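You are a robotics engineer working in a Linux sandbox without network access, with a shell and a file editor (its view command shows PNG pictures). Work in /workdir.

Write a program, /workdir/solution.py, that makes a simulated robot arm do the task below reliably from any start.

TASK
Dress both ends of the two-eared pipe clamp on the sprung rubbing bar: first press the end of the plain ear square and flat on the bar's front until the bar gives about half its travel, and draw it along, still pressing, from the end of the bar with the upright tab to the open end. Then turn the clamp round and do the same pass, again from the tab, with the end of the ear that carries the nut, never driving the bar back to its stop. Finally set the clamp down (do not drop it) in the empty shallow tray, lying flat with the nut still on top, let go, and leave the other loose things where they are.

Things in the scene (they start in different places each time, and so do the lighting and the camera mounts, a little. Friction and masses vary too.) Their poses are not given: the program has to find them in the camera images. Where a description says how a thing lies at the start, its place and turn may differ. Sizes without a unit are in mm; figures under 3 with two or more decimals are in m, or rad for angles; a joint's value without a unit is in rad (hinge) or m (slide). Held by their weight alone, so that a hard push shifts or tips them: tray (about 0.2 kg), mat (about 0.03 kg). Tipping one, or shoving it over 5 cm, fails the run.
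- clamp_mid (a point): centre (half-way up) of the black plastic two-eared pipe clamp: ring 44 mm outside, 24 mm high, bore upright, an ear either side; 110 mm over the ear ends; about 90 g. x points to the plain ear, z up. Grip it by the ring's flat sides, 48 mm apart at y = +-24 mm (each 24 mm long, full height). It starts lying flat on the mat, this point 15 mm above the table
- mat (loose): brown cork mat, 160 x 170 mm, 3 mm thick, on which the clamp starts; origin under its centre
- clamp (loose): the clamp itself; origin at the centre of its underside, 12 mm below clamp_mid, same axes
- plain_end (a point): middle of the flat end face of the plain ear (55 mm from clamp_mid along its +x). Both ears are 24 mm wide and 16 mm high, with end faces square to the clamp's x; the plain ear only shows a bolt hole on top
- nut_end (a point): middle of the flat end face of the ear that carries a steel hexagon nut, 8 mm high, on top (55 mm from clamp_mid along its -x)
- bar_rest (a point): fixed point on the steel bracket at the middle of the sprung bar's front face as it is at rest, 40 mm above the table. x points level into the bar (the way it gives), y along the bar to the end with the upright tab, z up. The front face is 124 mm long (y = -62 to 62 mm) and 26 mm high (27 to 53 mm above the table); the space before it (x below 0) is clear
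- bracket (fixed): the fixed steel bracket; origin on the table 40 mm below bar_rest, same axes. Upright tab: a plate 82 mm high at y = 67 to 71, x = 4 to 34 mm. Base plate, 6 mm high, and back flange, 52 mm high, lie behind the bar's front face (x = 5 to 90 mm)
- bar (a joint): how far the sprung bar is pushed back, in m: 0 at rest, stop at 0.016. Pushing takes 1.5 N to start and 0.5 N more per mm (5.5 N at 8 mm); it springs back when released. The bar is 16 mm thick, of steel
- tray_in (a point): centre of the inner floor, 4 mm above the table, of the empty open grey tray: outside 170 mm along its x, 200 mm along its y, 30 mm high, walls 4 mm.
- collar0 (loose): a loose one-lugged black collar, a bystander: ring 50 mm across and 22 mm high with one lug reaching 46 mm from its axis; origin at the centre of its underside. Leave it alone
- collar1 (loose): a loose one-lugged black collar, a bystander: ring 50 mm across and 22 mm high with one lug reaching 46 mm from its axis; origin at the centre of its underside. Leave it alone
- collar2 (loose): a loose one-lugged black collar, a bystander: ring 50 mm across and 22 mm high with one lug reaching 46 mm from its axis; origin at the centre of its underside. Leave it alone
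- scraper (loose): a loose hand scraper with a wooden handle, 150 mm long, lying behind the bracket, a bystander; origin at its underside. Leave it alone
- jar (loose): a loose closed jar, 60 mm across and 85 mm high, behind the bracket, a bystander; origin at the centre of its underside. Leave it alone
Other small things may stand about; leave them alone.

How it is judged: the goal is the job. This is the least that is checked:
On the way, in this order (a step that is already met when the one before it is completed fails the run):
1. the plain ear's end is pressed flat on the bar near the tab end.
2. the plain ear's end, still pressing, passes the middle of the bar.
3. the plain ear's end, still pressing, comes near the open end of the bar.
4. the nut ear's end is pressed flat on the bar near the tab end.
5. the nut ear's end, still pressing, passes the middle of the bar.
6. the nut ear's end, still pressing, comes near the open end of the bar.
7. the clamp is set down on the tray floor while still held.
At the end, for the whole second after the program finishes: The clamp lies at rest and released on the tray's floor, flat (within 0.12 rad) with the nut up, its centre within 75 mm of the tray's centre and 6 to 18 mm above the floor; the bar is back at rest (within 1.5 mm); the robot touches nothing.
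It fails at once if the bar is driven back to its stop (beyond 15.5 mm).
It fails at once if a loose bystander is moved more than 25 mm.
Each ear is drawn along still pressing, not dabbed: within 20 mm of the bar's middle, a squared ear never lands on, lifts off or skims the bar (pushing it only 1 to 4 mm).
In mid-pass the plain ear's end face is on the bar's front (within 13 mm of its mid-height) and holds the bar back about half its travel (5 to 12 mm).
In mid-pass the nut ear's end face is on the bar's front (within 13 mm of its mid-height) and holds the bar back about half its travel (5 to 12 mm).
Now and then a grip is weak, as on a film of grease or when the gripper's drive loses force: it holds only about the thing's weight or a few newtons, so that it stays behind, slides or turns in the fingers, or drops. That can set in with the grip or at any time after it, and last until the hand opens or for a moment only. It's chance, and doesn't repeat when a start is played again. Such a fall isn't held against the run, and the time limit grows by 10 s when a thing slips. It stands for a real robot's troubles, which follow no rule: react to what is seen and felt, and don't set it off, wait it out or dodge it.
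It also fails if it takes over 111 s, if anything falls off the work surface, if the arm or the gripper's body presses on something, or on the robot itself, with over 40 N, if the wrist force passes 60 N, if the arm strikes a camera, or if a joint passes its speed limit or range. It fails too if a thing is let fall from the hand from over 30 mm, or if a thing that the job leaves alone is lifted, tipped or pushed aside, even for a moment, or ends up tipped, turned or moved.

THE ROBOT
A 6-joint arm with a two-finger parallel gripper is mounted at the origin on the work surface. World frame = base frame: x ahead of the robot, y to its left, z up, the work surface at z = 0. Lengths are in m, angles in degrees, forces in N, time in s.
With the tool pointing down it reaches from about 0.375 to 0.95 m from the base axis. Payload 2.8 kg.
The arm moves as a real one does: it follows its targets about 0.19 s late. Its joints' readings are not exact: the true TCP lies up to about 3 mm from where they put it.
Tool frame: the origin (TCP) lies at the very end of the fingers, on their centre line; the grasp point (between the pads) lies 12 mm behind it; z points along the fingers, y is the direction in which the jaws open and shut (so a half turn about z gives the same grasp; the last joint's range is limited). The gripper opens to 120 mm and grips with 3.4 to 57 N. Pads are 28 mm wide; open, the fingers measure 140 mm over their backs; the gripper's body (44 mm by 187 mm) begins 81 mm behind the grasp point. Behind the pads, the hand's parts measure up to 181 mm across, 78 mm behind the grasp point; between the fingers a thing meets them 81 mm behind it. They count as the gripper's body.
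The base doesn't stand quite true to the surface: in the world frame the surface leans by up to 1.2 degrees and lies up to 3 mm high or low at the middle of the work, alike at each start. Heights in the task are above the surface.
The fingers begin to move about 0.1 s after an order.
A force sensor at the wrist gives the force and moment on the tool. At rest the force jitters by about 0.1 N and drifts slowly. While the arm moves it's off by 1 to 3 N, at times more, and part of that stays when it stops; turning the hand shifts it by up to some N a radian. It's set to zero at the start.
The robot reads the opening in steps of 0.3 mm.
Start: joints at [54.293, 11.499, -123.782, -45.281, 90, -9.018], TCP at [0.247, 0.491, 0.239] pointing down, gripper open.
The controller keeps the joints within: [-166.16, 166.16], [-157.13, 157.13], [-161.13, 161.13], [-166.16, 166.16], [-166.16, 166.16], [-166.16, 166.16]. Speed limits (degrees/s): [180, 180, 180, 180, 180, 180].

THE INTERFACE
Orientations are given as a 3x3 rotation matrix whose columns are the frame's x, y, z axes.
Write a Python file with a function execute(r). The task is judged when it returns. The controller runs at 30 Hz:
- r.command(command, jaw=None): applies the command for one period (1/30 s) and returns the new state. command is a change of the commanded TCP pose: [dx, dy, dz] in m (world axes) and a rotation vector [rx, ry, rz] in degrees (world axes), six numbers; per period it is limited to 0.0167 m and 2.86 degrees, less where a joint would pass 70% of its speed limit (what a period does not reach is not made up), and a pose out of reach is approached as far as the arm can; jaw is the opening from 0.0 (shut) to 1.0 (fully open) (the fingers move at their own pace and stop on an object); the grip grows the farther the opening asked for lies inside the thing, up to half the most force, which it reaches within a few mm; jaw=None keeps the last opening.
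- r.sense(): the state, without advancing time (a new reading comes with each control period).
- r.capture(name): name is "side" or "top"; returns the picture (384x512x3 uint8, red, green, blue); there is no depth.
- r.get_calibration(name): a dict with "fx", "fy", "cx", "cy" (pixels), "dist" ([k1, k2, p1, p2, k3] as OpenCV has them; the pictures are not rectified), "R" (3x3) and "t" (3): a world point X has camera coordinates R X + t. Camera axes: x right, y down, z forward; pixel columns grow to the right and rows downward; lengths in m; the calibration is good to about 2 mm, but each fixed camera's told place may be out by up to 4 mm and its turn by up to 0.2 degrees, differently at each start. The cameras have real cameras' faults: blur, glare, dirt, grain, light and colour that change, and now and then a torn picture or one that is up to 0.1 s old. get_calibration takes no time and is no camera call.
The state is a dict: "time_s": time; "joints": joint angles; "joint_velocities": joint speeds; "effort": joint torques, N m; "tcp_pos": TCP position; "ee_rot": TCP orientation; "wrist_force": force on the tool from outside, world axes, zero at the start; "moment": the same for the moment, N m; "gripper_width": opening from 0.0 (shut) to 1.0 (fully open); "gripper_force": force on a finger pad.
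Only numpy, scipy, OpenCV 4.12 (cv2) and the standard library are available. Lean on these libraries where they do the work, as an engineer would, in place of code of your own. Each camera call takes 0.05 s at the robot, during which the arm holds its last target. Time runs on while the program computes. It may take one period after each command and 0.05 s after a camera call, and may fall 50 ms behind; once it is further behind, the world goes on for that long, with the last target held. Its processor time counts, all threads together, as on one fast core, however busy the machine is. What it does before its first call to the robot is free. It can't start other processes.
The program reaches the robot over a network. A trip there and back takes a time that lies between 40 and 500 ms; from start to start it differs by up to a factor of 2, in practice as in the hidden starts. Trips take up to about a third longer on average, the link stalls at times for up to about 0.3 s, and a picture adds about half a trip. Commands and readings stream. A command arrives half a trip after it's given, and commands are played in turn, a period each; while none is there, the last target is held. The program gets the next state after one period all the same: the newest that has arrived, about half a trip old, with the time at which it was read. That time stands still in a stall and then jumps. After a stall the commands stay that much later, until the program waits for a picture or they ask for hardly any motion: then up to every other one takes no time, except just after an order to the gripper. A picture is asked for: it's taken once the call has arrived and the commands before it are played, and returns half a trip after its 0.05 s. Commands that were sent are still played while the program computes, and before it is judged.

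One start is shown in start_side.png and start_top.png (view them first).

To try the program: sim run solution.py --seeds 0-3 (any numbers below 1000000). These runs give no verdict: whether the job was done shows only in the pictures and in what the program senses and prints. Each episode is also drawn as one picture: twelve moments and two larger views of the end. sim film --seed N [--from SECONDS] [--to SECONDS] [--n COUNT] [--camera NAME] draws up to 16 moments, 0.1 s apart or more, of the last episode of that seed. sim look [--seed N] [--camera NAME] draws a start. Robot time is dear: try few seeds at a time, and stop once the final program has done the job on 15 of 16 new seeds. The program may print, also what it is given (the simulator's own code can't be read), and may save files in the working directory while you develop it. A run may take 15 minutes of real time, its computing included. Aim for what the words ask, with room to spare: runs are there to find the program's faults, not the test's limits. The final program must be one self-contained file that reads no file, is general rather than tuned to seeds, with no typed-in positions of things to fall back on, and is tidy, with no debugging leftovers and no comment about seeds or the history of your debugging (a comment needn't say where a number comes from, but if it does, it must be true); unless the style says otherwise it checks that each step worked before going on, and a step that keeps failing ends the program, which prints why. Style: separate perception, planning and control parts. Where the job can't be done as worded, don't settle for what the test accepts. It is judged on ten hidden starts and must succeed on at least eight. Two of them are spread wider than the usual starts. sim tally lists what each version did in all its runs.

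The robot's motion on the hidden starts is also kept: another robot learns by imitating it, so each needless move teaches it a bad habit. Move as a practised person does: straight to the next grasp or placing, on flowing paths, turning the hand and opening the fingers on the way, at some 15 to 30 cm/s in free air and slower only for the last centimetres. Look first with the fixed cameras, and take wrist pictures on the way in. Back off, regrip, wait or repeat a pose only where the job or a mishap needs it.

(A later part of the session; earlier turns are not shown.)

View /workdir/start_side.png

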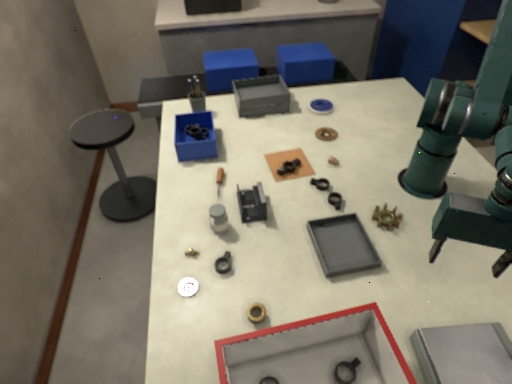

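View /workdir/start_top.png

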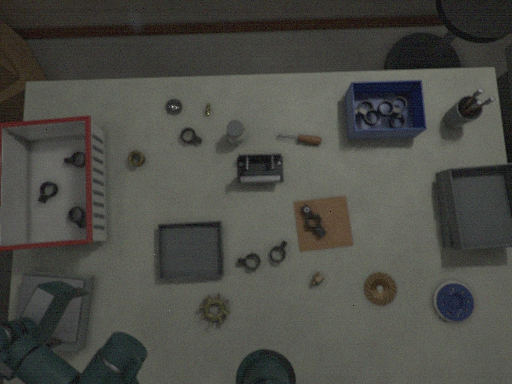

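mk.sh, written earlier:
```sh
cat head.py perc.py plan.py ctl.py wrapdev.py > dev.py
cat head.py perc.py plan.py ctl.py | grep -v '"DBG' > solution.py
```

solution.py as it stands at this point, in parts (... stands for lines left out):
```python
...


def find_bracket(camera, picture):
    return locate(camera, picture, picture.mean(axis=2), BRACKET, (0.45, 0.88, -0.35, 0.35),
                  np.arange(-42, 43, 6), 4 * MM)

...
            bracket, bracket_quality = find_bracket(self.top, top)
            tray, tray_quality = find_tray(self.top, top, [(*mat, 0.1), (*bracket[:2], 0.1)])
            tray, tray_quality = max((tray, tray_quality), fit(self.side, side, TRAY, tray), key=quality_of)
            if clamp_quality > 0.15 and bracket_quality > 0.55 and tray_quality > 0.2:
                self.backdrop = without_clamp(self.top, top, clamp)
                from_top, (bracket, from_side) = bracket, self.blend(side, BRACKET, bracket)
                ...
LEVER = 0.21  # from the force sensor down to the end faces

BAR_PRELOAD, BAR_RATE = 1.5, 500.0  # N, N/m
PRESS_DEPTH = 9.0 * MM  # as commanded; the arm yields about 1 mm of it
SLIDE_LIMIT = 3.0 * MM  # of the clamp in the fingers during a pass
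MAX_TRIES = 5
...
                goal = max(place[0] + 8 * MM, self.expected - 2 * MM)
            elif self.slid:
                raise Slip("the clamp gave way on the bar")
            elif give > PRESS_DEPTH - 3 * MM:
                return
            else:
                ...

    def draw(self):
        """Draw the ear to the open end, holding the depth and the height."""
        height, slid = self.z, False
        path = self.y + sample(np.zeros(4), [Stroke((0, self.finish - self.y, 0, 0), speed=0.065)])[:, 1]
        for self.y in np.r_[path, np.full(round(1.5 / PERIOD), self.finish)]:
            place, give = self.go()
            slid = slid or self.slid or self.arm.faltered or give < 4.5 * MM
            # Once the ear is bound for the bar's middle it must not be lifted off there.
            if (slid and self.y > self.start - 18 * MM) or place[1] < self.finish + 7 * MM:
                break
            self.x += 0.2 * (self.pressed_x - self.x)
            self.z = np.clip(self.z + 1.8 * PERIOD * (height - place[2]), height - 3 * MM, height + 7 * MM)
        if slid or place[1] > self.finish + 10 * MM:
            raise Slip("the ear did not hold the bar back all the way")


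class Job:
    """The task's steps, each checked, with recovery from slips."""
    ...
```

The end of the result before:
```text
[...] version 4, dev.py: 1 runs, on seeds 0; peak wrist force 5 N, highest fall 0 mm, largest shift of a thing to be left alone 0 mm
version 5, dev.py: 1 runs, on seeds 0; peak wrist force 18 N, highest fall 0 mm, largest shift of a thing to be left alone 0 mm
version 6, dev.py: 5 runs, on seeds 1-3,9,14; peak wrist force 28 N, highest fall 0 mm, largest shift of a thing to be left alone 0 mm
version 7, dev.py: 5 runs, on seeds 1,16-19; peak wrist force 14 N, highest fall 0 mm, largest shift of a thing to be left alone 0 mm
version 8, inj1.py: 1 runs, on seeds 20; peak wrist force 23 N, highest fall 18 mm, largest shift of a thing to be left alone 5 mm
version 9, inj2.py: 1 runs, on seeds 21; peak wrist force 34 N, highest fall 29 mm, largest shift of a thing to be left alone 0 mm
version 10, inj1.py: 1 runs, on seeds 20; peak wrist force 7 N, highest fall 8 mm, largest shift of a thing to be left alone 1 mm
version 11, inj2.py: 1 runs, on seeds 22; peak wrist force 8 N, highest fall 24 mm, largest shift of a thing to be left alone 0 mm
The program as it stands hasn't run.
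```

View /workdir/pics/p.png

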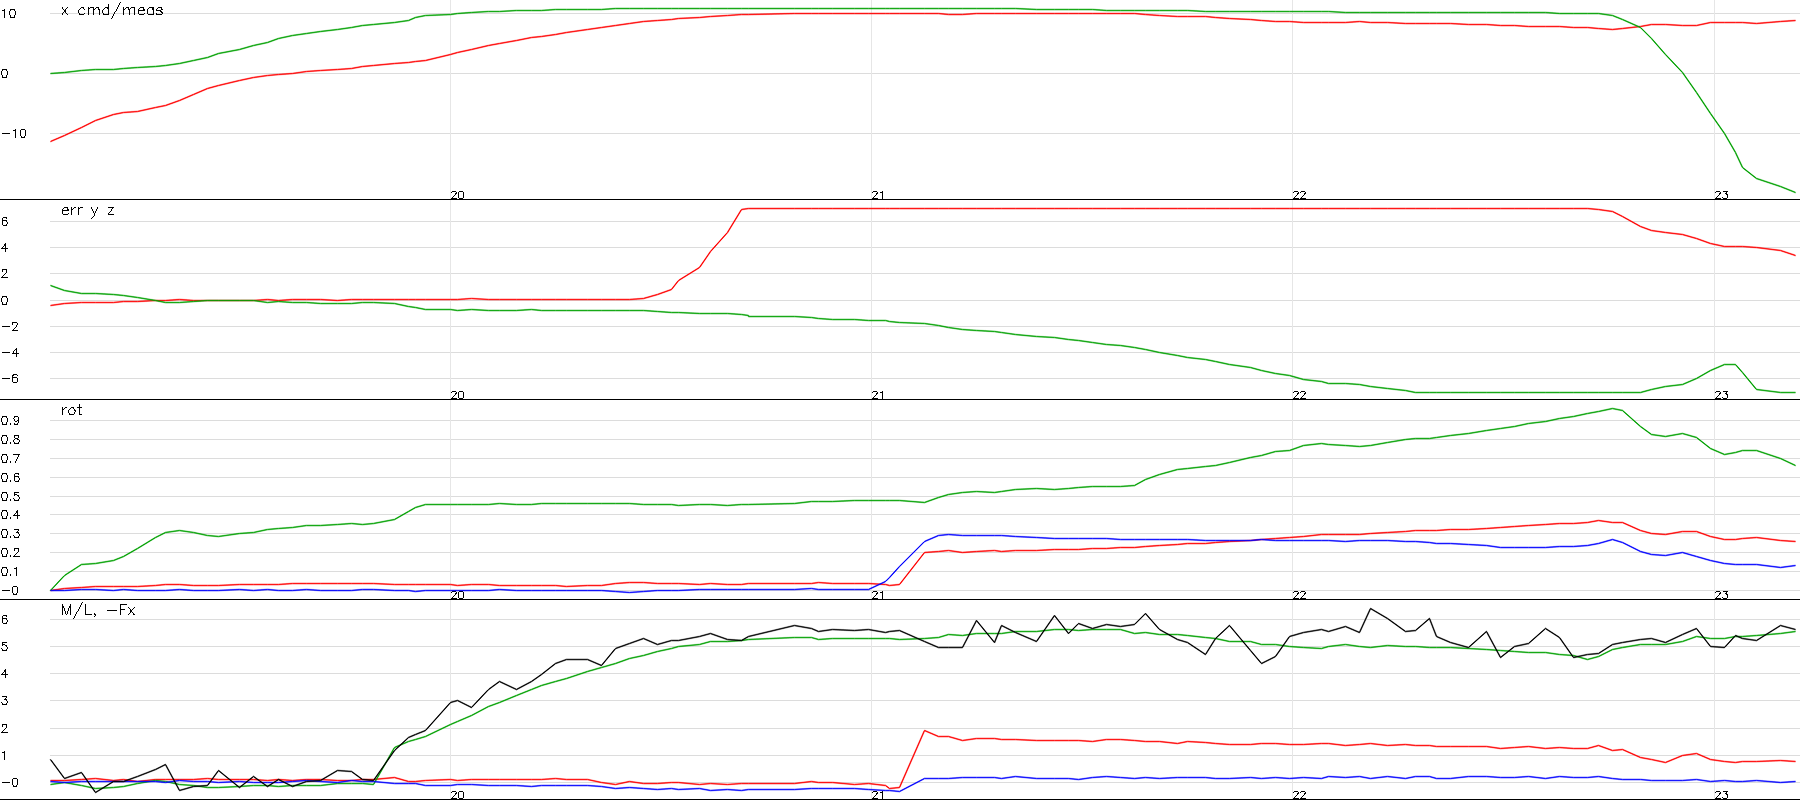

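```bash
cd /workdir; python3 - <<'E'
s=open('ctl.py').read()
s=s.replace("height, slid = self.z, False","height, trim, slid, gives = self.z, 0.0, False, []")
s=s.replace("            self.x += 0.2 * (self.pressed_x - self.x)\n","""            # Under load the arm's joints stick and sag by a few millimetres: make that up.
            trim = np.clip(trim + 1.5 * PERIOD * (HALF_TRAVEL - give), 0.0, 1.5 * MM)
            self.x += 0.2 * (self.pressed_x + trim - self.x)
""")
s=s.replace("            slid = slid or","            gives.append(give)\n            slid = slid or")
s=s.replace('''all the way")
''','''all the way")
        print(f"Pass made with the bar held back {min(gives) / MM:.1f} to {max(gives) / MM:.1f} mm.")
''')
s=s.replace("PRESS_DEPTH = 9.0 * MM  # as commanded; the arm yields about 1 mm of it","HALF_TRAVEL = 8.0 * MM\nPRESS_DEPTH = HALF_TRAVEL + 1 * MM  # as commanded, for the arm yields a little")
s=s.replace("give > PRESS_DEPTH - 3 * MM","give > HALF_TRAVEL - 2 * MM")
open('ctl.py','w').write(s)
s=open('perc.py').read()
s=s.replace("(0.45, 0.88, -0.35, 0.35)","(0.42, 0.88, -0.35, 0.35)").replace("bracket_quality > 0.55","bracket_quality > 0.45")
open('perc.py','w').write(s)
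E
sh mk.sh; cat solution.py | sed -n '1,330p'
```

```bash
cd /workdir; sed -n '331,900p' solution.py; awk 'length>120{print FILENAME":"NR}' solution.py
```

```text
"""Dress both ears of a pipe clamp on a sprung bar, then lay the clamp in a tray.

Perception fits solid models of the things to the fixed cameras' pictures, planning
lays out smooth paths, control streams them and feels for the bar.  All three work in
the table frame (the work surface is z = 0), in metres and radians.
"""
from collections import namedtuple

import cv2
import numpy as np
from scipy.interpolate import CubicSpline
from scipy.spatial.transform import Rotation

MM = 1e-3
DEG = np.pi / 180

# The work surface in the robot's base frame, measured by touching it with the fingers.
SURFACE_ORIGIN = np.array([0.0, 0.0, 10.5 * MM])
SURFACE_TILT = Rotation.from_rotvec([-0.0160, 0.0132, 0.0]).as_matrix()

Pose = namedtuple("Pose", "x y z yaw")


def wrap(angle):
    return (angle + np.pi) % (2 * np.pi) - np.pi


def distance(a, b):
    """The level distance between two places."""
    return np.hypot(a[0] - b[0], a[1] - b[1])


def turn(yaw):
    c, s = np.cos(yaw), np.sin(yaw)
    return np.array([[c, -s, 0.0], [s, c, 0.0], [0.0, 0.0, 1.0]])


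def to_table(pose, points):
    """Points given in the frame of `pose`, in the table frame."""
    return np.asarray(points) @ turn(pose[3]).T + pose[:3]


def to_local(pose, points):
    """Points given in the table frame, in the frame of `pose`."""
    return (np.asarray(points) - pose[:3]) @ turn(pose[3])


class Failure(Exception):
    """The job cannot go on."""


# ----------------------------------------------------------------------------------
# Perception
# ----------------------------------------------------------------------------------

def box(x0, x1, y0, y1, z0, z1):
    return np.array([(x, y, z) for x in (x0, x1) for y in (y0, y1) for z in (z0, z1)]) * MM


def sector(x, y, radii, angles, z0, z1):
    return np.array([(x + r * np.cos(a), y + r * np.sin(a), z)
                     for r in radii for a in angles for z in (z0, z1)]) * MM


def disc(x, y, radius, z0, z1):
    return sector(x, y, [radius], np.arange(10) * 36 * DEG, z0, z1)


class Model:
    """A thing as groups of convex parts, painted in turn.  A group has one colour; its
    `shade` is a rough brightness (background = 1) that serves the coarse search."""

    def __init__(self, convincing, *groups):
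        self.convincing = convincing  # a fit this good ends the search
        self.shades = np.array([1.0] + [shade for shade, _ in groups], np.float32)
        parts = [(k + 1, part) for k, (_, group) in enumerate(groups) for part in group]
        self.labels = [label for label, _ in parts]
        self.points = np.vstack([part for _, part in parts])
        self.cuts = np.cumsum([len(part) for _, part in parts])[:-1]

    def cover(self, pixels, shape, fine=4):
        """The share of each pixel that each group covers, given the points' pixels."""
        rows, cols = shape
        canvas = np.zeros((rows * fine, cols * fine), np.uint8)
        fixed = np.round(((pixels + 0.5) * fine - 0.5) * 16).astype(np.int32)
        for label, part in zip(self.labels, np.split(fixed, self.cuts)):
            cv2.fillConvexPoly(canvas, cv2.convexHull(part), label, shift=4)
        return np.dstack([cv2.resize(cv2.inRange(canvas, k, k), (cols, rows), interpolation=cv2.INTER_AREA)
                          for k in range(len(self.shades))]).astype(np.float32) / 255


CLAMP_GROUPS = (  # origin under the ring's centre, x to the plain ear
    (0.35, [sector(0, 0, (17, 22), np.array([a, a + 15, a + 30]) * DEG, 0, 24) for a in range(0, 360, 30)]
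     + [box(-12, 12, 18, 24, 0, 24), box(-12, 12, -24, -18, 0, 24),
        box(19, 55, -12, 12, 4, 20), box(-55, -19, -12, 12, 4, 20)]),
    (1.0, [disc(-40, 0, 8.5, 24, 28)]))
CLAMP = Model(0.4, *CLAMP_GROUPS)

HELD_CLAMP = Model(  # between the fingers, as seen from the hand's +y side; origin at the fingertips
    0.5,
    (0.3, [np.vstack([box(-13, 13, -31.3, -24, 0, 0), box(-14.5, 14.5, -35.5, -24, 94, 94)])]),
    *CLAMP_GROUPS,
    (0.3, [np.vstack([box(-13, 13, 24, 31.3, 0, 0), box(-14.5, 14.5, 24, 35.5, 94, 94)])]),
    (0.3, [np.vstack([box(-13, 13, 31.3, 31.3, 0, 0), box(-14.5, 14.5, 35.5, 35.5, 94, 94)])]),
    (0.5, [box(-21, 21, -87, 87, 94, 176)]),
    (0.5, [box(-21, 21, 87, 87, 94, 176)]))

BRACKET = Model(  # origin under the middle of the bar's front, x into the bar
    0.55,
    (0.2, [box(5.5, 89, -74, 74, 0, 6)]),
    (0.5, [disc(65.5, y, 5.3, 6, 9) for y in (-62, 62)]),
    (0.5, [box(29, 79, y - 3, y + 3, 37, 43) for y in (-40, 40)]),
    (0.2, [box(83, 85.5, -67.5, 67.5, 6, 52)]),
    (0.25, [box(16, 33.5, -50, 50, 23.5, 47)]),
    (0.6, [box(0, 16, -62, 62, 27, 53)]),
    (0.8, [box(0, 16, -62, 62, 53, 53)]),
    (0.2, [box(4, 34, 67, 71, 0, 82)]))

TRAY_WALLS = [(-85, -81, -100, 100), (81, 85, -100, 100), (-85, 85, -100, -96), (-85, 85, 96, 100)]
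TRAY = Model(  # origin under its centre
    0.25,
    (0.5, [box(-85, 85, -100, 100, 0, 4)]),
    *[(0.35, [box(*wall, 0, 30)]) for wall in TRAY_WALLS],
    (0.5, [box(*wall, 30, 30) for wall in TRAY_WALLS]))

MAT_HEIGHT = 3 * MM
GRIP_HEIGHT = 3 * MM  # of the fingertips above the held clamp's underside
TRAY_FLOOR = 4 * MM
WORK_AREA = (0.22, 0.88, -0.54, 0.46)  # x0, x1, y0, y1


class Camera:
    """A fixed camera's geometry in the table frame."""

    def __init__(self, calibration):
        c = calibration
        self.matrix = np.array([[c["fx"], 0, c["cx"]], [0, c["fy"], c["cy"]], [0, 0, 1.0]])
        self.distortion = np.asarray(c["dist"], float)
        rotation = np.asarray(c["R"]) @ SURFACE_TILT
        self.rvec = cv2.Rodrigues(rotation)[0]
        self.tvec = np.asarray(c["R"]) @ SURFACE_ORIGIN + c["t"]
        self.centre = -rotation.T @ self.tvec

    def project(self, points):
        return cv2.projectPoints(points, self.rvec, self.tvec, self.matrix, self.distortion)[0][:, 0]

    def onto_table(self, points):
        """Where the lines of sight through the points meet the table."""
        rays = points - self.centre
        return (self.centre - rays * (self.centre[2] / rays[..., 2:]))[..., :2]

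    def plan_view(self, picture, corner, shape, step):
        """The picture laid on the table: columns run along x and rows along y from `corner`."""
        quad = np.array([(0, 0), (1, 0), (1, 1), (0, 1)], np.float32) * np.float32(shape[::-1])
        pixels = self.project(np.c_[corner + quad * step, np.zeros(4)])
        warp = cv2.getPerspectiveTransform(pixels.astype(np.float32), quad)
        return cv2.warpPerspective(picture, warp, shape[::-1], borderMode=cv2.BORDER_REPLICATE)


def develop(picture):
    """The picture as floats, rid of stuck pixels."""
    median = cv2.medianBlur(picture, 3)
    stuck = cv2.absdiff(picture, median).max(axis=2) > 110
    return np.where(stuck[..., None], median, picture).astype(np.float32)


def search(camera, grey, model, region, yaws, step, taken):
    """The three best matches of a model within region = (x0, x1, y0, y1), as rough poses,
    leaving out the circles (x, y, radius) that are `taken` by other things."""
    x0, x1, y0, y1 = region
    middle = np.array([(x0 + x1) / 2, (y0 + y1) / 2])
    half = int((np.hypot(*model.points.T[:2]).max() + 15 * MM) / step)
    shape = (int((y1 - y0) / step) + 2 * half + 1, int((x1 - x0) / step) + 2 * half + 1)
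    view = camera.plan_view(grey, np.array([x0, y0]) - half * step, shape, step)
    scores = []
    for yaw in yaws:
        outline = camera.onto_table(to_table((*middle, 0.0, yaw), model.points))
        template = model.cover((outline - middle) / step + half, (2 * half + 1,) * 2, 2) @ model.shades
        scores.append(cv2.matchTemplate(view, template, cv2.TM_CCOEFF_NORMED))
    score, best = np.max(scores, axis=0), np.argmax(scores, axis=0)
    for x, y, radius in taken:
        cv2.circle(score, (int((x - x0) / step), int((y - y0) / step)), int(radius / step), -1.0, -1)
    poses = []
    for _ in range(3):
        col, row = cv2.minMaxLoc(score)[3]
        poses.append(Pose(x0 + col * step, y0 + row * step, 0.0, yaws[best[row, col]]))
        cv2.circle(score, (col, row), half // 2, -1.0, -1)
    return poses


def edges(image, blur):
    """Band-pass filter: keeps outlines, drops shading and grain."""
    return cv2.GaussianBlur(image, (0, 0), blur) - cv2.GaussianBlur(image, (0, 0), 2.2)


class Patch:
    """The part of a picture round some points, for comparing with drawings of its model."""

    def __init__(self, camera, picture, model, points):
        self.camera, self.model = camera, model
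        pixels = camera.project(points)
        size = np.array(picture.shape[1::-1])
        self.low = np.clip(pixels.min(axis=0).astype(int) - 7, 0, size - 12)
        high = np.clip(pixels.max(axis=0).astype(int) + 9, self.low + 12, size)
        crop = picture[self.low[1]:high[1], self.low[0]:high[0]]
        self.shape = crop.shape[:2]
        hull = cv2.convexHull(np.round(pixels - self.low).astype(np.int32))
        self.near = cv2.dilate(cv2.fillConvexPoly(np.zeros(self.shape, np.uint8), hull, 1), np.ones((7, 7))) > 0
        self.seen = edges(crop, 0.5)[self.near]

    def misfit(self, points):
        """What is left of the outlines once the drawing, in its best colours, is taken away."""
        cover = self.model.cover(self.camera.project(points) - self.low, self.shape)
        drawn = edges(cover, 0.85)[self.near][:, 1:]
        colours = np.linalg.solve(drawn.T @ drawn + 1e-3 * np.eye(drawn.shape[1]), drawn.T @ self.seen)
        return self.seen - drawn @ colours

    def refine(self, place, values, nudges):
        """Gauss-Newton on the arguments of `place`, which gives the model's points.
        Returns them and the share of the outlines that the drawing then explains."""
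        values, nudges = np.array(values, float), np.diag(nudges)
        for _ in range(10):
            residual = self.misfit(place(*values))
            # The colour in which most is unexplained, that of the shadows, counts least.
            spread = residual.T @ residual
            weights = np.linalg.cholesky(np.linalg.inv(spread + (0.01 * np.trace(spread) + 1e-6) * np.eye(3)))
            slopes = [((self.misfit(place(*(values + n))) - self.misfit(place(*(values - n)))) @ weights).ravel() / 2
                      for n in nudges]
            change = np.linalg.lstsq(np.transpose(slopes), -(residual @ weights).ravel(), rcond=None)[0]
            values += 1.3 * np.clip(change, -3, 3) @ nudges
            if np.abs(change).max() < 0.1:
                break
        return values, 1 - np.sum(self.misfit(place(*values)) ** 2) / (np.sum(self.seen ** 2) + 1e-9)


def fit(camera, picture, model, pose):
    """Refine the pose of a thing that lies flat: (pose, quality)."""
    def place(x, y, yaw):
        return to_table((x, y, pose.z, yaw), model.points)

    values = (pose.x, pose.y, pose.yaw)
    patch = Patch(camera, picture, model, place(*values))
    (x, y, yaw), quality = patch.refine(place, values, [1 * MM, 1 * MM, 1 * DEG])
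    return Pose(x, y, pose.z, wrap(yaw)), quality


def quality_of(match):
    return match[1]


def locate(camera, picture, grey, model, region, yaws, step, z=0.0, taken=()):
    """Search, refine the likeliest matches, and return the best (pose, quality)."""
    found = []
    for rough in search(camera, grey, model, region, yaws * DEG, step, taken):
        found.append(fit(camera, picture, model, rough._replace(z=z)))
        if found[-1][1] > model.convincing:
            break
    return max(found, key=quality_of)


def find_mat(camera, picture):
    """The middle of the reddest patch of the mat's size."""
    x0, x1, y0, y1 = WORK_AREA
    step = 5 * MM
    view = camera.plan_view(cv2.blur(picture, (3, 3)), np.array([x0, y0]),
                            (int((y1 - y0) / step), int((x1 - x0) / step)), step)
    redness = (view[..., 0] - view[..., 2]) / (view.sum(axis=2) + 1)
    col, row = cv2.minMaxLoc(cv2.blur(redness, (30, 30)) - cv2.blur(redness, (70, 70)))[3]
    return x0 + col * step, y0 + row * step


def nut_contrast(camera, picture, pose):
    """How much brighter than its ear the place is where the nut should be."""
    def brightness(points):
        pixels = camera.project(to_table(pose, points)).astype(np.float32)[None]
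        return cv2.remap(picture, pixels, None, cv2.INTER_LINEAR)[..., 1:].mean()

    return brightness(disc(-40, 0, 5.5, 26, 26)) - brightness(box(-52, -26, -7, 7, 20, 20))


def find_clamp(camera, picture, near, reach, z, backdrop=None):
    """The clamp within `reach` of a place, its nut end told from its plain end.  Dividing by a
    backdrop, if given, rids the picture of everything that has stayed where it was."""
    view = picture
    if backdrop is not None:
        change = (picture + 8) / (backdrop + 8)
        view = 100 * np.minimum(change / np.median(change[::4, ::4], axis=(0, 1)), 1.6).astype(np.float32)
    region = (near[0] - reach, near[0] + reach, near[1] - reach, near[1] + reach)
    pose, quality = locate(camera, view, view[..., 0], CLAMP, region, np.arange(0, 360, 10), 3 * MM, z)
    if quality < 0.25:  # a shadow may have drawn the match aside
        starts = [Pose(*to_table(pose, (0, shift * MM, 0)), pose.yaw + spin * DEG)
                  for shift in (-10, 10) for spin in (-10, 10, 170, 190)]
        pose, quality = max([(pose, quality)] + [fit(camera, view, CLAMP, start) for start in starts], key=quality_of)
    other = pose._replace(yaw=pose.yaw + np.pi)
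    if nut_contrast(camera, picture, other) > nut_contrast(camera, picture, pose):
        return fit(camera, view, CLAMP, other)
    return pose, quality


def without_clamp(camera, picture, pose):
    """The picture with the clamp and its shadow painted out."""
    outline = camera.project(to_table(pose, box(-62, 62, -32, 32, 0, 28)))
    mask = cv2.fillConvexPoly(np.zeros(picture.shape[:2], np.uint8), cv2.convexHull(np.int32(outline + 0.5)), 1)
    return cv2.inpaint(picture.astype(np.uint8), mask, 3, cv2.INPAINT_NS).astype(np.float32)


def find_bracket(camera, picture):
    return locate(camera, picture, picture.mean(axis=2), BRACKET, (0.42, 0.88, -0.35, 0.35),
                  np.arange(-42, 43, 6), 4 * MM)


def find_tray(camera, picture, taken):
    pose, _ = locate(camera, picture, picture.max(axis=2), TRAY, (0.25, 0.75, -0.52, 0.42),
                     np.arange(-90, 90, 6), 6 * MM, taken=taken)
    # A wall's rim is easily taken for its foot or its shadow: scan along both axes.
    patch = Patch(camera, picture, TRAY, to_table(pose, box(-105, 105, -120, 120, 0, 30)))
    for axis in np.eye(3)[:2]:
        shifted = [Pose(*to_table(pose, shift * MM * axis), pose.yaw) for shift in range(-24, 25, 3)]
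        pose = min(shifted, key=lambda p: np.sum(patch.misfit(to_table(p, TRAY.points)) ** 2))
    return fit(camera, picture, TRAY, pose)


def fit_held(camera, picture, hand, reverse):
    """Fit the hand and the clamp in it: the hand's x and y offsets from where it is said to
    be, the clamp's slide along the hand's x, its drop and its tilt; and the fit's quality."""
    middle = np.array([0.0, 0.0, 12 * MM])
    clamp = (CLAMP.points - middle) @ turn(np.pi * reverse)
    first = HELD_CLAMP.cuts[0]

    def place(x, y, slide, drop, tilt):
```

```text
        points = HELD_CLAMP.points.copy()
        points[first:first + len(clamp)] = (Rotation.from_euler("y", tilt).apply(clamp) + middle
                                            + (slide, 0, -GRIP_HEIGHT - drop))
        return to_table(hand, points + (x, y, 0))

    around = np.vstack([box(-58, 58, -14, 14, -12, 25), box(-14, 14, -34, 34, -5, 45)])
    patch = Patch(camera, picture, HELD_CLAMP, to_table(hand, around))
    values = np.zeros(5)
    offsets = [(x * MM, y * MM, 0, 0, 0) for x in (-4, 0, 4) for y in (-4, 0, 4, 8)]
    seats = [(0, 0, slide * MM, drop * MM, tilt * DEG)
             for slide, drop in ((0, 0), (-7, 0), (7, 0), (0, 8)) for tilt in (0, -12, 12, -28, 28)]
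    for options in (offsets, seats):
        values = min(values + options, key=lambda v: np.sum(patch.misfit(place(*v)) ** 2))
    values, quality = patch.refine(place, values, [1 * MM, 1.5 * MM, 1 * MM, 1.5 * MM, 1.5 * DEG])
    return values, quality


def free_room(camera, picture):
    """A function giving a table point's distance from the nearest outline of anything."""
    x0, x1, y0, y1 = WORK_AREA
    step = 3 * MM
    view = camera.plan_view(np.log(cv2.GaussianBlur(picture, (0, 0), 1.0) + 10), np.array([x0, y0]),
                            (int((y1 - y0) / step), int((x1 - x0) / step)), step)
    contrast = np.abs(view - cv2.GaussianBlur(view, (0, 0), 4)).max(axis=2)
    bare = cv2.dilate((contrast < 0.09).astype(np.uint8), np.ones((2, 2)))
    bare[[0, -1]] = bare[:, [0, -1]] = 0
    distance = cv2.distanceTransform(bare, cv2.DIST_L2, 5) * step

    def room(points):
        cells = np.clip(np.round((points[:, :2] - (x0, y0)) / step).astype(int), 0, np.array(bare.shape[::-1]) - 1)
        return distance[cells[:, 1], cells[:, 0]]
    return room


Scene = namedtuple("Scene", "bracket tray mat clamp room")
# How the clamp sits in the hand, and how far the hand is off its mark before the bar.
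Seat = namedtuple("Seat", "slide drop tilt off_x off_y")


class Eyes:
    """Takes pictures and says where things are."""

    def __init__(self, robot):
        self.robot = robot
        self.top = Camera(robot.get_calibration("top"))
        self.side = Camera(robot.get_calibration("side"))
        self.backdrop = None  # the first top picture without the clamp
        self.top_shift = None  # from a place in the top view to the two cameras' average
        self.side_bias = None  # the side camera's idea of the bracket's place, in the bracket's frame

    def take(self, name):
        return develop(self.robot.capture(name))

    def blend(self, side_picture, model, pose):
        """Average a top-view place with the side view's, as the cameras err independently.
        Also returns the side view's own place, or None if it is unclear."""
        second, quality = fit(self.side, side_picture, model, pose)
        if quality < 0.3 or distance(second, pose) > 16 * MM:
            return pose, None
        return pose._replace(x=0.5 * (pose.x + second.x), y=0.6 * pose.y + 0.4 * second.y), second

    def survey(self):
        for _ in range(4):
            top, side = self.take("top"), self.take("side")
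            mat = find_mat(self.top, top)
            clamp, clamp_quality = find_clamp(self.top, top, mat, 70 * MM, MAT_HEIGHT)
            bracket, bracket_quality = find_bracket(self.top, top)
            tray, tray_quality = find_tray(self.top, top, [(*mat, 0.1), (*bracket[:2], 0.1)])
            tray, tray_quality = max((tray, tray_quality), fit(self.side, side, TRAY, tray), key=quality_of)
            if clamp_quality > 0.15 and bracket_quality > 0.45 and tray_quality > 0.2:
                self.backdrop = without_clamp(self.top, top, clamp)
                from_top, (bracket, from_side) = bracket, self.blend(side, BRACKET, bracket)
                self.top_shift = np.subtract(bracket[:2], from_top[:2])
                if from_side is not None:
                    self.side_bias = to_local(bracket, from_side[:3])[:2]
                return Scene(bracket, tray, mat, self.blend(side, CLAMP, clamp)[0], free_room(self.top, top))
        raise Failure("cannot make out the clamp, the bracket and the tray")

    def seek_clamp(self, near):
        """The clamp, nut up, somewhere about a place."""
        for reach in (0.08, 0.12, 0.2, 0.2):
            picture = self.take("top")
            pose, quality = find_clamp(self.top, picture, near, reach, 0.0, self.backdrop)
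            if quality > 0.15 and nut_contrast(self.top, picture, pose) > 12:
                return pose._replace(x=pose.x + self.top_shift[0], y=pose.y + self.top_shift[1])
        raise Failure("cannot see the clamp lying with its nut up")

    def seat(self, hand, nut_first):
        """The clamp's seat in the hand, which stands before the bar and faces it; None if unclear."""
        for _ in range(2):
            values, quality = fit_held(self.side, self.take("side"), hand, nut_first)
            if quality > 0.4:
                off = (0.0, 0.0) if self.side_bias is None else np.clip(values[:2] - self.side_bias, -7 * MM, 7 * MM)
                return Seat(*values[2:], *off)
        return None


# ----------------------------------------------------------------------------------
# Planning.  A hand pose is (x, y, z, yaw) of the fingertips, pointing straight down.
# ----------------------------------------------------------------------------------

PERIOD = 1 / 30
SPEED = 0.29
TURN_RATE = 82 * DEG
RAMP = 0.4  # s to reach full speed

SHOULDER_OFFSET = 0.086  # the hand's sideways offset from the plane of the first joint
WRIST_LIMIT = 163 * DEG
INNER_REACH = 0.39

HALF_LENGTH = 55 * MM  # from the clamp's centre to either end face
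CLAMP_WIDTH = 48 * MM
END_HEIGHT = 12 * MM - GRIP_HEIGHT  # of the end faces' middles above the fingertips
CARRY_HEIGHT = 48 * MM  # of the fingertips: the clamp clears the tray's walls
STAND_OFF = 20 * MM  # between end face and bar before and after a pass
PASS_FROM, PASS_TO = 45 * MM, -49 * MM  # along the bar


class Stroke:
    """One smooth displacement.  A movement is a sum of strokes that overlap in time."""

    def __init__(self, shift, start=0.0, speed=SPEED, duration=0.0, bow=(0.0, 0.0)):
        self.shift, self.start, self.bow = np.array(shift, float), start, np.array([*bow, 0.0, 0.0])
        length = np.hypot(np.linalg.norm(self.shift[:3]), 2.3 * np.linalg.norm(bow))
        cruise = max(length / speed, abs(self.shift[3]) / TURN_RATE, duration - RAMP, 1e-3)
        self.ramp = min(RAMP, np.sqrt(RAMP * cruise))
        self.cruise = max(cruise, self.ramp)
        self.duration = self.cruise + self.ramp
        self.end = start + self.duration

    def at(self, times):
        def ramped(t):  # distance covered by a speed that rises smoothly to 1
            u = np.clip(t / self.ramp, 0, 1)
            return self.ramp * (u ** 3 - u ** 4 / 2) + np.maximum(t - self.ramp, 0)

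        t = times - self.start
        done = ((ramped(t) - ramped(t - self.cruise)) / self.cruise)[:, None]
        return done * self.shift + 4 * done * (1 - done) * self.bow


def sample(start, strokes):
    """The hand's pose in each control period."""
    times = np.arange(1, max(stroke.end for stroke in strokes) / PERIOD + 1) * PERIOD
    return start + sum(stroke.at(times) for stroke in strokes)


def bracket_distance(bracket, points):
    local = to_local(bracket, points[..., :3])
    return np.hypot(np.maximum(np.abs(local[..., 0] - 45 * MM) - 45 * MM, 0),
                    np.maximum(np.abs(local[..., 1]) - 74 * MM, 0))


def detour(start, goal, bracket):
    """The least sideways bow that keeps a crossing clear of the bracket and the robot's base."""
    chord = goal[:3] - start[:3]
    across = np.array([-chord[1], chord[0], 0.0]) / (np.hypot(*chord[:2]) + 1e-9)
    u = np.linspace(0, 1, 41)[:, None]
    best = (np.inf, None)
    for bow in sorted(np.arange(-0.2, 0.201, 0.01), key=abs):
        path = start[:3] + u * chord + 4 * u * (1 - u) * bow * across
        gap, radius = bracket_distance(bracket, path), np.hypot(path[:, 0], path[:, 1])
        intrusion = (min(80 * MM, gap[0], gap[-1]) - gap.min() - 2 * MM,
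                     min(INNER_REACH, radius[0], radius[-1]) - radius.min() - 1 * MM)
        cost = np.maximum(intrusion, 0).sum()
        if cost < best[0]:
            best = (cost, bow * across[:2])
    return best[1]


def transfer(start, goal, height, bracket, landing=(12 * MM, 0.04), in_place=False):
    """Off the bar if need be, up to `height`, across and round, and down to the goal, as one
    flowing movement.  `landing` is the length and the speed of the descent's slow last part."""
    strokes, clear = [], 0.0
    too_near = HALF_LENGTH + STAND_OFF - bracket_distance(bracket, start)
    origin = start.copy()
    if too_near > 5 * MM and not in_place:
        strokes.append(Stroke((*turn(bracket.yaw) @ (-too_near, 0, 0), 0), speed=0.15))
        origin, clear = start + strokes[0].shift, 0.6 * strokes[0].duration

    rise = Stroke((0, 0, height - start[2], 0), clear, speed=0.2)
    leave = clear + (0.65 if rise.shift[2] > 25 * MM else 0.3 if rise.shift[2] > 0 else 0.0) * rise.duration
    spin = Stroke((0, 0, 0, goal[3] - start[3]), 0.0 if in_place else leave)
    cross = Stroke((*(goal[:2] - origin[:2]), 0, 0), leave, bow=detour(origin, goal, bracket))
    # Whichever of turning and crossing is the quicker is spread over the other.
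    spin = Stroke(spin.shift, spin.start, duration=cross.duration - 0.2)
    cross = Stroke(cross.shift, leave, bow=cross.bow[:2], duration=min(spin.end - leave - 0.2, 2 * cross.duration))
    if height < start[2]:
        rise = Stroke(rise.shift, 0.25 * cross.end, duration=0.75 * max(cross.end, spin.end) + 0.1)

    arrive = max(cross.end - 0.3, spin.end - 0.35, rise.end - 0.4, leave)
    drop = height - goal[2]
    slow = min(drop, landing[0])
    sink = Stroke((0, 0, slow - drop, 0), arrive, speed=0.15)
    land = Stroke((0, 0, -slow, 0), max(arrive, sink.end - 0.35), speed=landing[1])
    return sample(start, strokes + [rise, spin, cross, sink, land])


def wrist_angle(pose):
    """The last joint's angle at a hand pose."""
    return np.arctan2(pose[1], pose[0]) - np.arcsin(SHOULDER_OFFSET / np.hypot(pose[0], pose[1])) - pose[3]


def reachable_yaws(yaw, period, *places):
    """Those of the yaws `yaw + k * period` that the wrist can take at all the places."""
    yaws = wrap(yaw) + period * np.arange(-2, 3)
    return [y for y in yaws if all(abs(wrist_angle((*place[:3], y))) < WRIST_LIMIT for place in places)]


def before_bar(scene, along):
    """Where the fingertips are when an end face stands off the bar.  The ear meets the
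    bar's upper part if the clamp has to pass over the tray."""
    swept = np.array([(x, y, 0.0) for x in np.linspace(-0.15, 0, 16) for y in np.linspace(-0.085, 0.085, 18)])
    over_tray = in_tray(scene.tray, to_table(scene.bracket, swept), 10 * MM).any()
    height = (47 if over_tray else 43) * MM
    return to_table(scene.bracket, (-HALF_LENGTH - STAND_OFF, along, height - END_HEIGHT))


def in_tray(tray, points, margin):
    return (np.abs(to_local(tray, points)[..., :2]) < np.array([85 * MM, 100 * MM]) + margin).all(axis=-1)


def pass_yaws(scene, ear):
    """The hand yaws that face an ear to the bar; `ear` is the ear's direction less the hand's yaw."""
    return reachable_yaws(scene.bracket.yaw - ear, 2 * np.pi,
                          before_bar(scene, PASS_FROM), before_bar(scene, PASS_TO))


def choose_grasp(scene, clamp, hand_yaw, ear):
    """The hand pose for gripping the lying clamp: with the least turning, and if possible
    such that the ear at angle `ear` in the clamp can go straight on to the bar."""
    def cost(yaw):
        onward = [yaw] if ear is None else pass_yaws(scene, clamp.yaw + ear - yaw)
        return abs(yaw - hand_yaw) + min([abs(y - yaw) for y in onward], default=4 * np.pi)

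    return np.array([clamp.x, clamp.y, clamp.z + GRIP_HEIGHT, min(reachable_yaws(clamp.yaw, np.pi, clamp), key=cost)])


def choose_rest(scene, hand):
    """Where the fingertips set the clamp down between grips: the bare place on the table, or
    its old one on the mat, that is least out of the hand's way to the tab end of the bar."""
    grid = np.array([(x, y, 0.0) for x in np.arange(-0.3, -0.095, 0.01) for y in np.arange(-0.25, 0.25, 0.01)])
    places = to_table(scene.bracket, grid)
    free = ((scene.room(places) > 72 * MM) & ~in_tray(scene.tray, places, 70 * MM)
            & (np.hypot(places[:, 0], places[:, 1]) > INNER_REACH))
    places = np.vstack([places[free], scene.clamp[:3]])
    way = ((places - hand[:3]) ** 2 + (places - before_bar(scene, PASS_FROM)) ** 2).sum(axis=1)
    return places[np.argmin(way)] + (0, 0, GRIP_HEIGHT)


def choose_regrip(scene, place, hand_yaw):
    """The yaws at which to let go and to grip again, half a turn apart, such that the hand
    turns about as far with the clamp before as after."""
    pairs = [(yaw, yaw + half) for yaw in np.arange(-270, 270, 5) * DEG for half in (-np.pi, np.pi)
             if max(abs(wrist_angle((*place, y))) for y in (yaw, yaw + half)) < WRIST_LIMIT]
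    return min(pairs, key=lambda pair: (pair[0] - hand_yaw) ** 2 + (pair[1] - scene.bracket.yaw) ** 2)


def choose_tray_pose(scene, hand):
    """Near the tray's centre, on the hand's side, with the hand's width along the tray's
    length so that it stays above the tray."""
    side = np.clip(to_local(scene.tray, hand[:3])[1], -15 * MM, 15 * MM)
    place = to_table(scene.tray, (0.0, side, TRAY_FLOOR + GRIP_HEIGHT))
    return np.array([*place, min(reachable_yaws(scene.tray.yaw, np.pi, place), key=lambda y: abs(y - hand[3]))])


def choose_refuge(scene, hand):
    """The nearest hand pose at which to set down a clamp that is badly held."""
    if in_tray(scene.tray, hand[:3], -15 * MM):
        return choose_tray_pose(scene, hand)
    place = choose_rest(scene, hand)
    return np.array([*place, min(reachable_yaws(hand[3], np.pi / 4, place), key=lambda y: abs(y - hand[3]))])


def crowded(scene, grasp):
    """Whether something stands close beside the opened fingers."""
    backs = to_table(grasp, box(-14, 14, -50, 50, 0, 0))
    return distance(grasp, scene.mat) > 70 * MM and scene.room(backs).min() < 10 * MM


def leans(scene, clamp):
    """Whether a fallen clamp lies across the outline of something that may prop it up."""
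    spine = to_table(clamp, [(x * MM, 0, 0) for x in range(-50, 51, 10)])
    exposed = (bracket_distance(scene.bracket, spine) > 25 * MM) & (distance(spine.T, scene.mat) > 0.125)
    return bool((exposed & (scene.room(spine) < 2 * MM)).any())


def floor_height(scene, place):
    """The height of what lies under a place; near the mat's edge, the mat's."""
    if in_tray(scene.tray, np.array(place[:3]), 0.0):
        return TRAY_FLOOR
    return MAT_HEIGHT if distance(place, scene.mat) < 0.11 else 0.0


def out_of_view(place, hand):
    """A hand pose at which the arm does not hide a place from the top camera."""
    bearing = np.arctan2(place[1], place[0])
    aside = -np.copysign(max(32 * DEG - abs(bearing), 14 * DEG), bearing)
    pose = np.array([0.55 * np.cos(aside), 0.55 * np.sin(aside), 0.14, hand[3]])
    pose[3] += wrist_angle(pose) - np.clip(wrist_angle(pose), -120 * DEG, 120 * DEG)
    return pose


# ----------------------------------------------------------------------------------
# Control
# ----------------------------------------------------------------------------------

START_TARGET = np.array([0.247, 0.4914, 0.2387])  # the controller's target at the start
POINTING_DOWN = np.diag([1.0, -1.0, -1.0])
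JAW_SPAN = 120 * MM
JAW_WIDE, JAW_NARROW = 80 * MM, 64 * MM
FIRM_GRIP = 15.0  # N on a pad
LEVER = 0.21  # from the force sensor down to the end faces

BAR_PRELOAD, BAR_RATE = 1.5, 500.0  # N, N/m
HALF_TRAVEL = 8.0 * MM
PRESS_DEPTH = HALF_TRAVEL + 1 * MM  # as commanded, for the arm yields a little
SLIDE_LIMIT = 3.0 * MM  # of the clamp in the fingers during a pass
MAX_TRIES = 5
PLAIN_EAR, NUT_EAR = 0.0, np.pi  # directions in the clamp


class Slip(Exception):
    """The clamp is not, or no longer, properly in the fingers."""


class Arm:
    """Streams hand poses to the robot and reads its senses, in the table frame."""

    def __init__(self, robot):
        self.robot = robot
        self.state = robot.sense()
        yaw = (self.state["joints"][0] - self.state["joints"][5]) * DEG
        self.target = np.array([*((START_TARGET - SURFACE_ORIGIN) @ SURFACE_TILT), yaw])
        self.rotation = turn(yaw) @ POINTING_DOWN
        self.watch_grip = False
        self.faltered = False  # whether the pads' force has dipped since the grip was last checked

    def step(self, pose=None, opening=None):
        pose = self.target if pose is None else np.array(pose, float)
        rotation = SURFACE_TILT @ turn(pose[3]) @ POINTING_DOWN
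        change = np.r_[SURFACE_TILT @ (pose[:3] - self.target[:3]),
                       Rotation.from_matrix(rotation @ self.rotation.T).as_rotvec(degrees=True)]
        self.state = self.robot.command(change, None if opening is None else opening / JAW_SPAN)
        self.target, self.rotation = pose, rotation
        self.faltered = self.watch_grip and (self.faltered or not self.grips_firmly)
        if self.watch_grip and abs(self.width - CLAMP_WIDTH) > 4 * MM:
            self.watch_grip = False
            raise Slip("the clamp's flats have left the pads")

    def follow(self, path):
        for pose in path:
            self.step(pose)

    def wait(self, condition, seconds):
        """Hold still until the condition is met, for at most so long by the robot's clock."""
        deadline = self.state["time_s"] + seconds
        while not condition() and self.state["time_s"] < deadline:
            self.step()
        return condition()

    def close(self):
        """Shut the fingers until they stand still."""
        self.step(opening=0.0)
        self.wait(lambda: self.width < CLAMP_WIDTH + 4 * MM or self.grips_firmly, 1.2)
        self.wait(lambda: self.grips_firmly, 0.2)

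    def open(self, opening):
        self.watch_grip = False
        self.step(opening=opening)
        if not self.wait(lambda: self.width > CLAMP_WIDTH + 6 * MM, 2.0):
            raise Failure("the fingers do not open")

    def lower(self, path, firm):
        """Follow a path that ends in a slow descent; stop if the hand then meets a force of
        `firm`.  Returns the reading of the upward force in free air."""
        forces = []
        for pose in path:
            self.step(pose)
            forces.append(self.lift)
            if self.position[2] < path[-1, 2] + 32 * MM and len(forces) > 15 and self.lift > np.median(forces) + firm:
                break
        return np.median(forces)

    @property
    def position(self):
        return (self.state["tcp_pos"] - SURFACE_ORIGIN) @ SURFACE_TILT

    @property
    def width(self):
        return self.state["gripper_width"] * JAW_SPAN

    @property
    def on_flats(self):
        return abs(self.width - CLAMP_WIDTH) < 2 * MM

    @property
    def grips_firmly(self):
        return self.state["gripper_force"] > FIRM_GRIP

    @property
    def lift(self):
        """The upward force on the hand."""
        return self.state["wrist_force"][2]


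class BarPass:
    """One pass of an ear along the bar, from the stand-off pose at the tab end.

    It works in the bracket's frame.  The push on the bar is read from the wrist moment, which
    is far steadier than the wrist force, and the spring's law turns it into the bar's give.
    The hand's x less the give is where the ear would just touch the bar; that place shifts
    only if the clamp slides in the fingers.
    """

    def __init__(self, arm, bracket, seat):
        self.arm, self.bracket = arm, bracket
        self.expected = -HALF_LENGTH - seat.slide - seat.off_x
        self.start, self.finish = PASS_FROM - seat.off_y, PASS_TO - seat.off_y
        self.x, self.y, self.z = to_local(bracket, arm.target[:3])
        self.axis = SURFACE_TILT @ turn(bracket.yaw)[:, 1]
        self.zero = arm.state["moment"] @ self.axis
        self.first_touch = self.touch = None
        self.pushed_back = 0.0  # how far the clamp will have slid once the hand is at its target

    def go(self):
        """Command the present target; returns the hand's sensed place and the bar's give."""
        self.arm.step((*to_table(self.bracket, (self.x, self.y, self.z)), self.arm.target[3]))
        place = to_local(self.bracket, self.arm.position)
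        push = (self.arm.state["moment"] @ self.axis - self.zero) / LEVER
        give = (push - BAR_PRELOAD) / BAR_RATE
        if self.touch is not None:
            self.touch += 0.2 * (place[0] - give - self.touch)
        elif push > 0.6 * BAR_PRELOAD:
            self.first_touch = self.touch = place[0] - max(give, 0.0)
        self.pushed_back = max(self.x - max(give, 0.0) - (self.first_touch or self.expected), 0.0)
        return place, give

    @property
    def slid(self):
        return abs(self.touch - self.first_touch) > SLIDE_LIMIT

    @property
    def pressed_x(self):
        return min(self.touch, self.first_touch + SLIDE_LIMIT) + PRESS_DEPTH

    def press(self):
        """Close in on the bar, never commanding more than a safe lead beyond what has been felt."""
        speed = 0.0
        for _ in range(round(5.0 / PERIOD)):
            place, give = self.go()
            if self.touch is None:
                if place[0] > self.expected + 13 * MM:
                    raise Slip("the ear finds no firm contact with the bar")
                goal = max(place[0] + 8 * MM, self.expected - 2 * MM)
            elif self.slid:
                raise Slip("the clamp gave way on the bar")
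            elif give > HALF_TRAVEL - 2 * MM:
                return
            else:
                goal = self.pressed_x
            speed = min(speed + 0.2 * PERIOD, 0.045, 7 * (goal - self.x))
            self.x += speed * PERIOD
            self.y += 0.25 * (self.start - self.y)
        raise Slip("the bar does not give as it should")

    def draw(self):
        """Draw the ear to the open end, holding the depth and the height."""
        height, trim, slid, gives = self.z, 0.0, False, []
        path = self.y + sample(np.zeros(4), [Stroke((0, self.finish - self.y, 0, 0), speed=0.065)])[:, 1]
        for self.y in np.r_[path, np.full(round(1.5 / PERIOD), self.finish)]:
            place, give = self.go()
            gives.append(give)
            slid = slid or self.slid or self.arm.faltered or give < 4.5 * MM
            # Once the ear is bound for the bar's middle it must not be lifted off there.
            if (slid and self.y > self.start - 18 * MM) or place[1] < self.finish + 7 * MM:
                break
            # Under load the arm's joints stick and sag by a few millimetres: make that up.
            trim = np.clip(trim + 1.5 * PERIOD * (HALF_TRAVEL - give), 0.0, 1.5 * MM)
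            self.x += 0.2 * (self.pressed_x + trim - self.x)
            self.z = np.clip(self.z + 1.8 * PERIOD * (height - place[2]), height - 3 * MM, height + 7 * MM)
        if slid or place[1] > self.finish + 10 * MM:
            raise Slip("the ear did not hold the bar back all the way")
        print(f"Pass made with the bar held back {min(gives) / MM:.1f} to {max(gives) / MM:.1f} mm.")


class Job:
    """The task's steps, each checked, with recovery from slips."""

    def __init__(self, robot):
        self.arm, self.eyes = Arm(robot), Eyes(robot)
        self.scene = self.eyes.survey()
        self.lying = self.scene.clamp  # the clamp's pose, unless it is held or lost
        self.in_hand = None  # the clamp's yaw less the hand's while it is held
        self.askew = False  # whether the clamp may have come to rest leaning on something
        self.off_centre = 0.0  # the held clamp's centre from the hand's, along the clamp's x

    def path_to(self, goal, height, **options):
        return transfer(self.arm.target, np.array(goal), height, self.scene.bracket, **options)

    def grip(self, grasp, height, in_place=False):
        arm, clamp, self.lying = self.arm, self.lying, None
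        if crowded(self.scene, grasp):
            opening, landing = JAW_NARROW, (35 * MM, 0.015)
        else:
            opening, landing = JAW_WIDE, (12 * MM, 0.04)
        arm.step(opening=opening)
        arm.lower(self.path_to(grasp, height, landing=landing, in_place=in_place), firm=8.0)
        for _ in range(3):
            arm.close()
            on_flats = arm.on_flats
            if on_flats and arm.grips_firmly:
                arm.watch_grip = True
                self.in_hand, self.off_centre = wrap(clamp.yaw - grasp[3]), 0.0
                return
            arm.open(opening)
            if not on_flats:
                break
        raise Slip("the fingers get no firm hold on the flats")

    def pick_up(self, ear):
        if self.in_hand is not None:
            return
        hand = self.arm.target
        grasp = choose_grasp(self.scene, self.lying, hand[3], ear)
        if distance(grasp, hand) < 25 * MM and abs(grasp[3] - hand[3]) < 5 * DEG:
            self.grip(grasp, max(hand[2], grasp[2]), in_place=True)
        else:
            self.grip(grasp, 70 * MM)
        if self.askew:
            raise Slip("the clamp was picked up askew")

    def set_down(self, pose):
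        """Lower the clamp until the floor is felt, and let go.  Returns whether it was felt
        at the height at which the clamp lies flat."""
        arm = self.arm
        unloaded = arm.lower(self.path_to(pose - (0, 0, 0.7 * MM, 0), CARRY_HEIGHT, landing=(12 * MM, 0.018)), firm=15.0)

        def landed():
            return arm.lift > unloaded + 2.5 and arm.position[2] < pose[2] + 32 * MM

        arm.wait(landed, 0.6)
        while not landed() and arm.target[2] > pose[2] - 5 * MM:
            arm.step(arm.target - (0, 0, 0.15 * MM, 0))
        flat = landed() and arm.on_flats and arm.position[2] < pose[2] + 5 * MM
        if arm.on_flats and not self.askew:
            yaw = pose[3] + self.in_hand
            self.lying = Pose(*to_table((*pose[:3], yaw), (self.off_centre, 0, -GRIP_HEIGHT)), yaw)
        self.in_hand = None
        arm.open(JAW_NARROW)
        return flat

    def regrip(self):
        """Turn the clamp round in the hand, for the wrist's range is short of a full turn."""
        place = choose_rest(self.scene, self.arm.target)
        release, grasp = choose_regrip(self.scene, place, self.arm.target[3])
        if not self.set_down(np.array([*place, release])):
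            raise Slip("the clamp did not come down flat")
        self.grip(np.array([*self.lying[:2], place[2], grasp]), place[2] + 34 * MM, in_place=True)

    def check_seat(self, ear):
        """See that the clamp is still level and well between the pads."""
        arm = self.arm
        arm.follow([arm.target] * 4)  # for the arm to catch up with its target
        seat = self.eyes.seat(Pose(*arm.target[:3], self.scene.bracket.yaw), ear == NUT_EAR)
        arm.step()
        if not arm.grips_firmly or (seat is None and arm.faltered):
            raise Slip("the grip is weak")
        if seat is None:
            return Seat(0.0, 0.0, 0.0, 0.0, 0.0)
        self.off_centre = seat.slide * np.cos(ear)
solution.py:866
```

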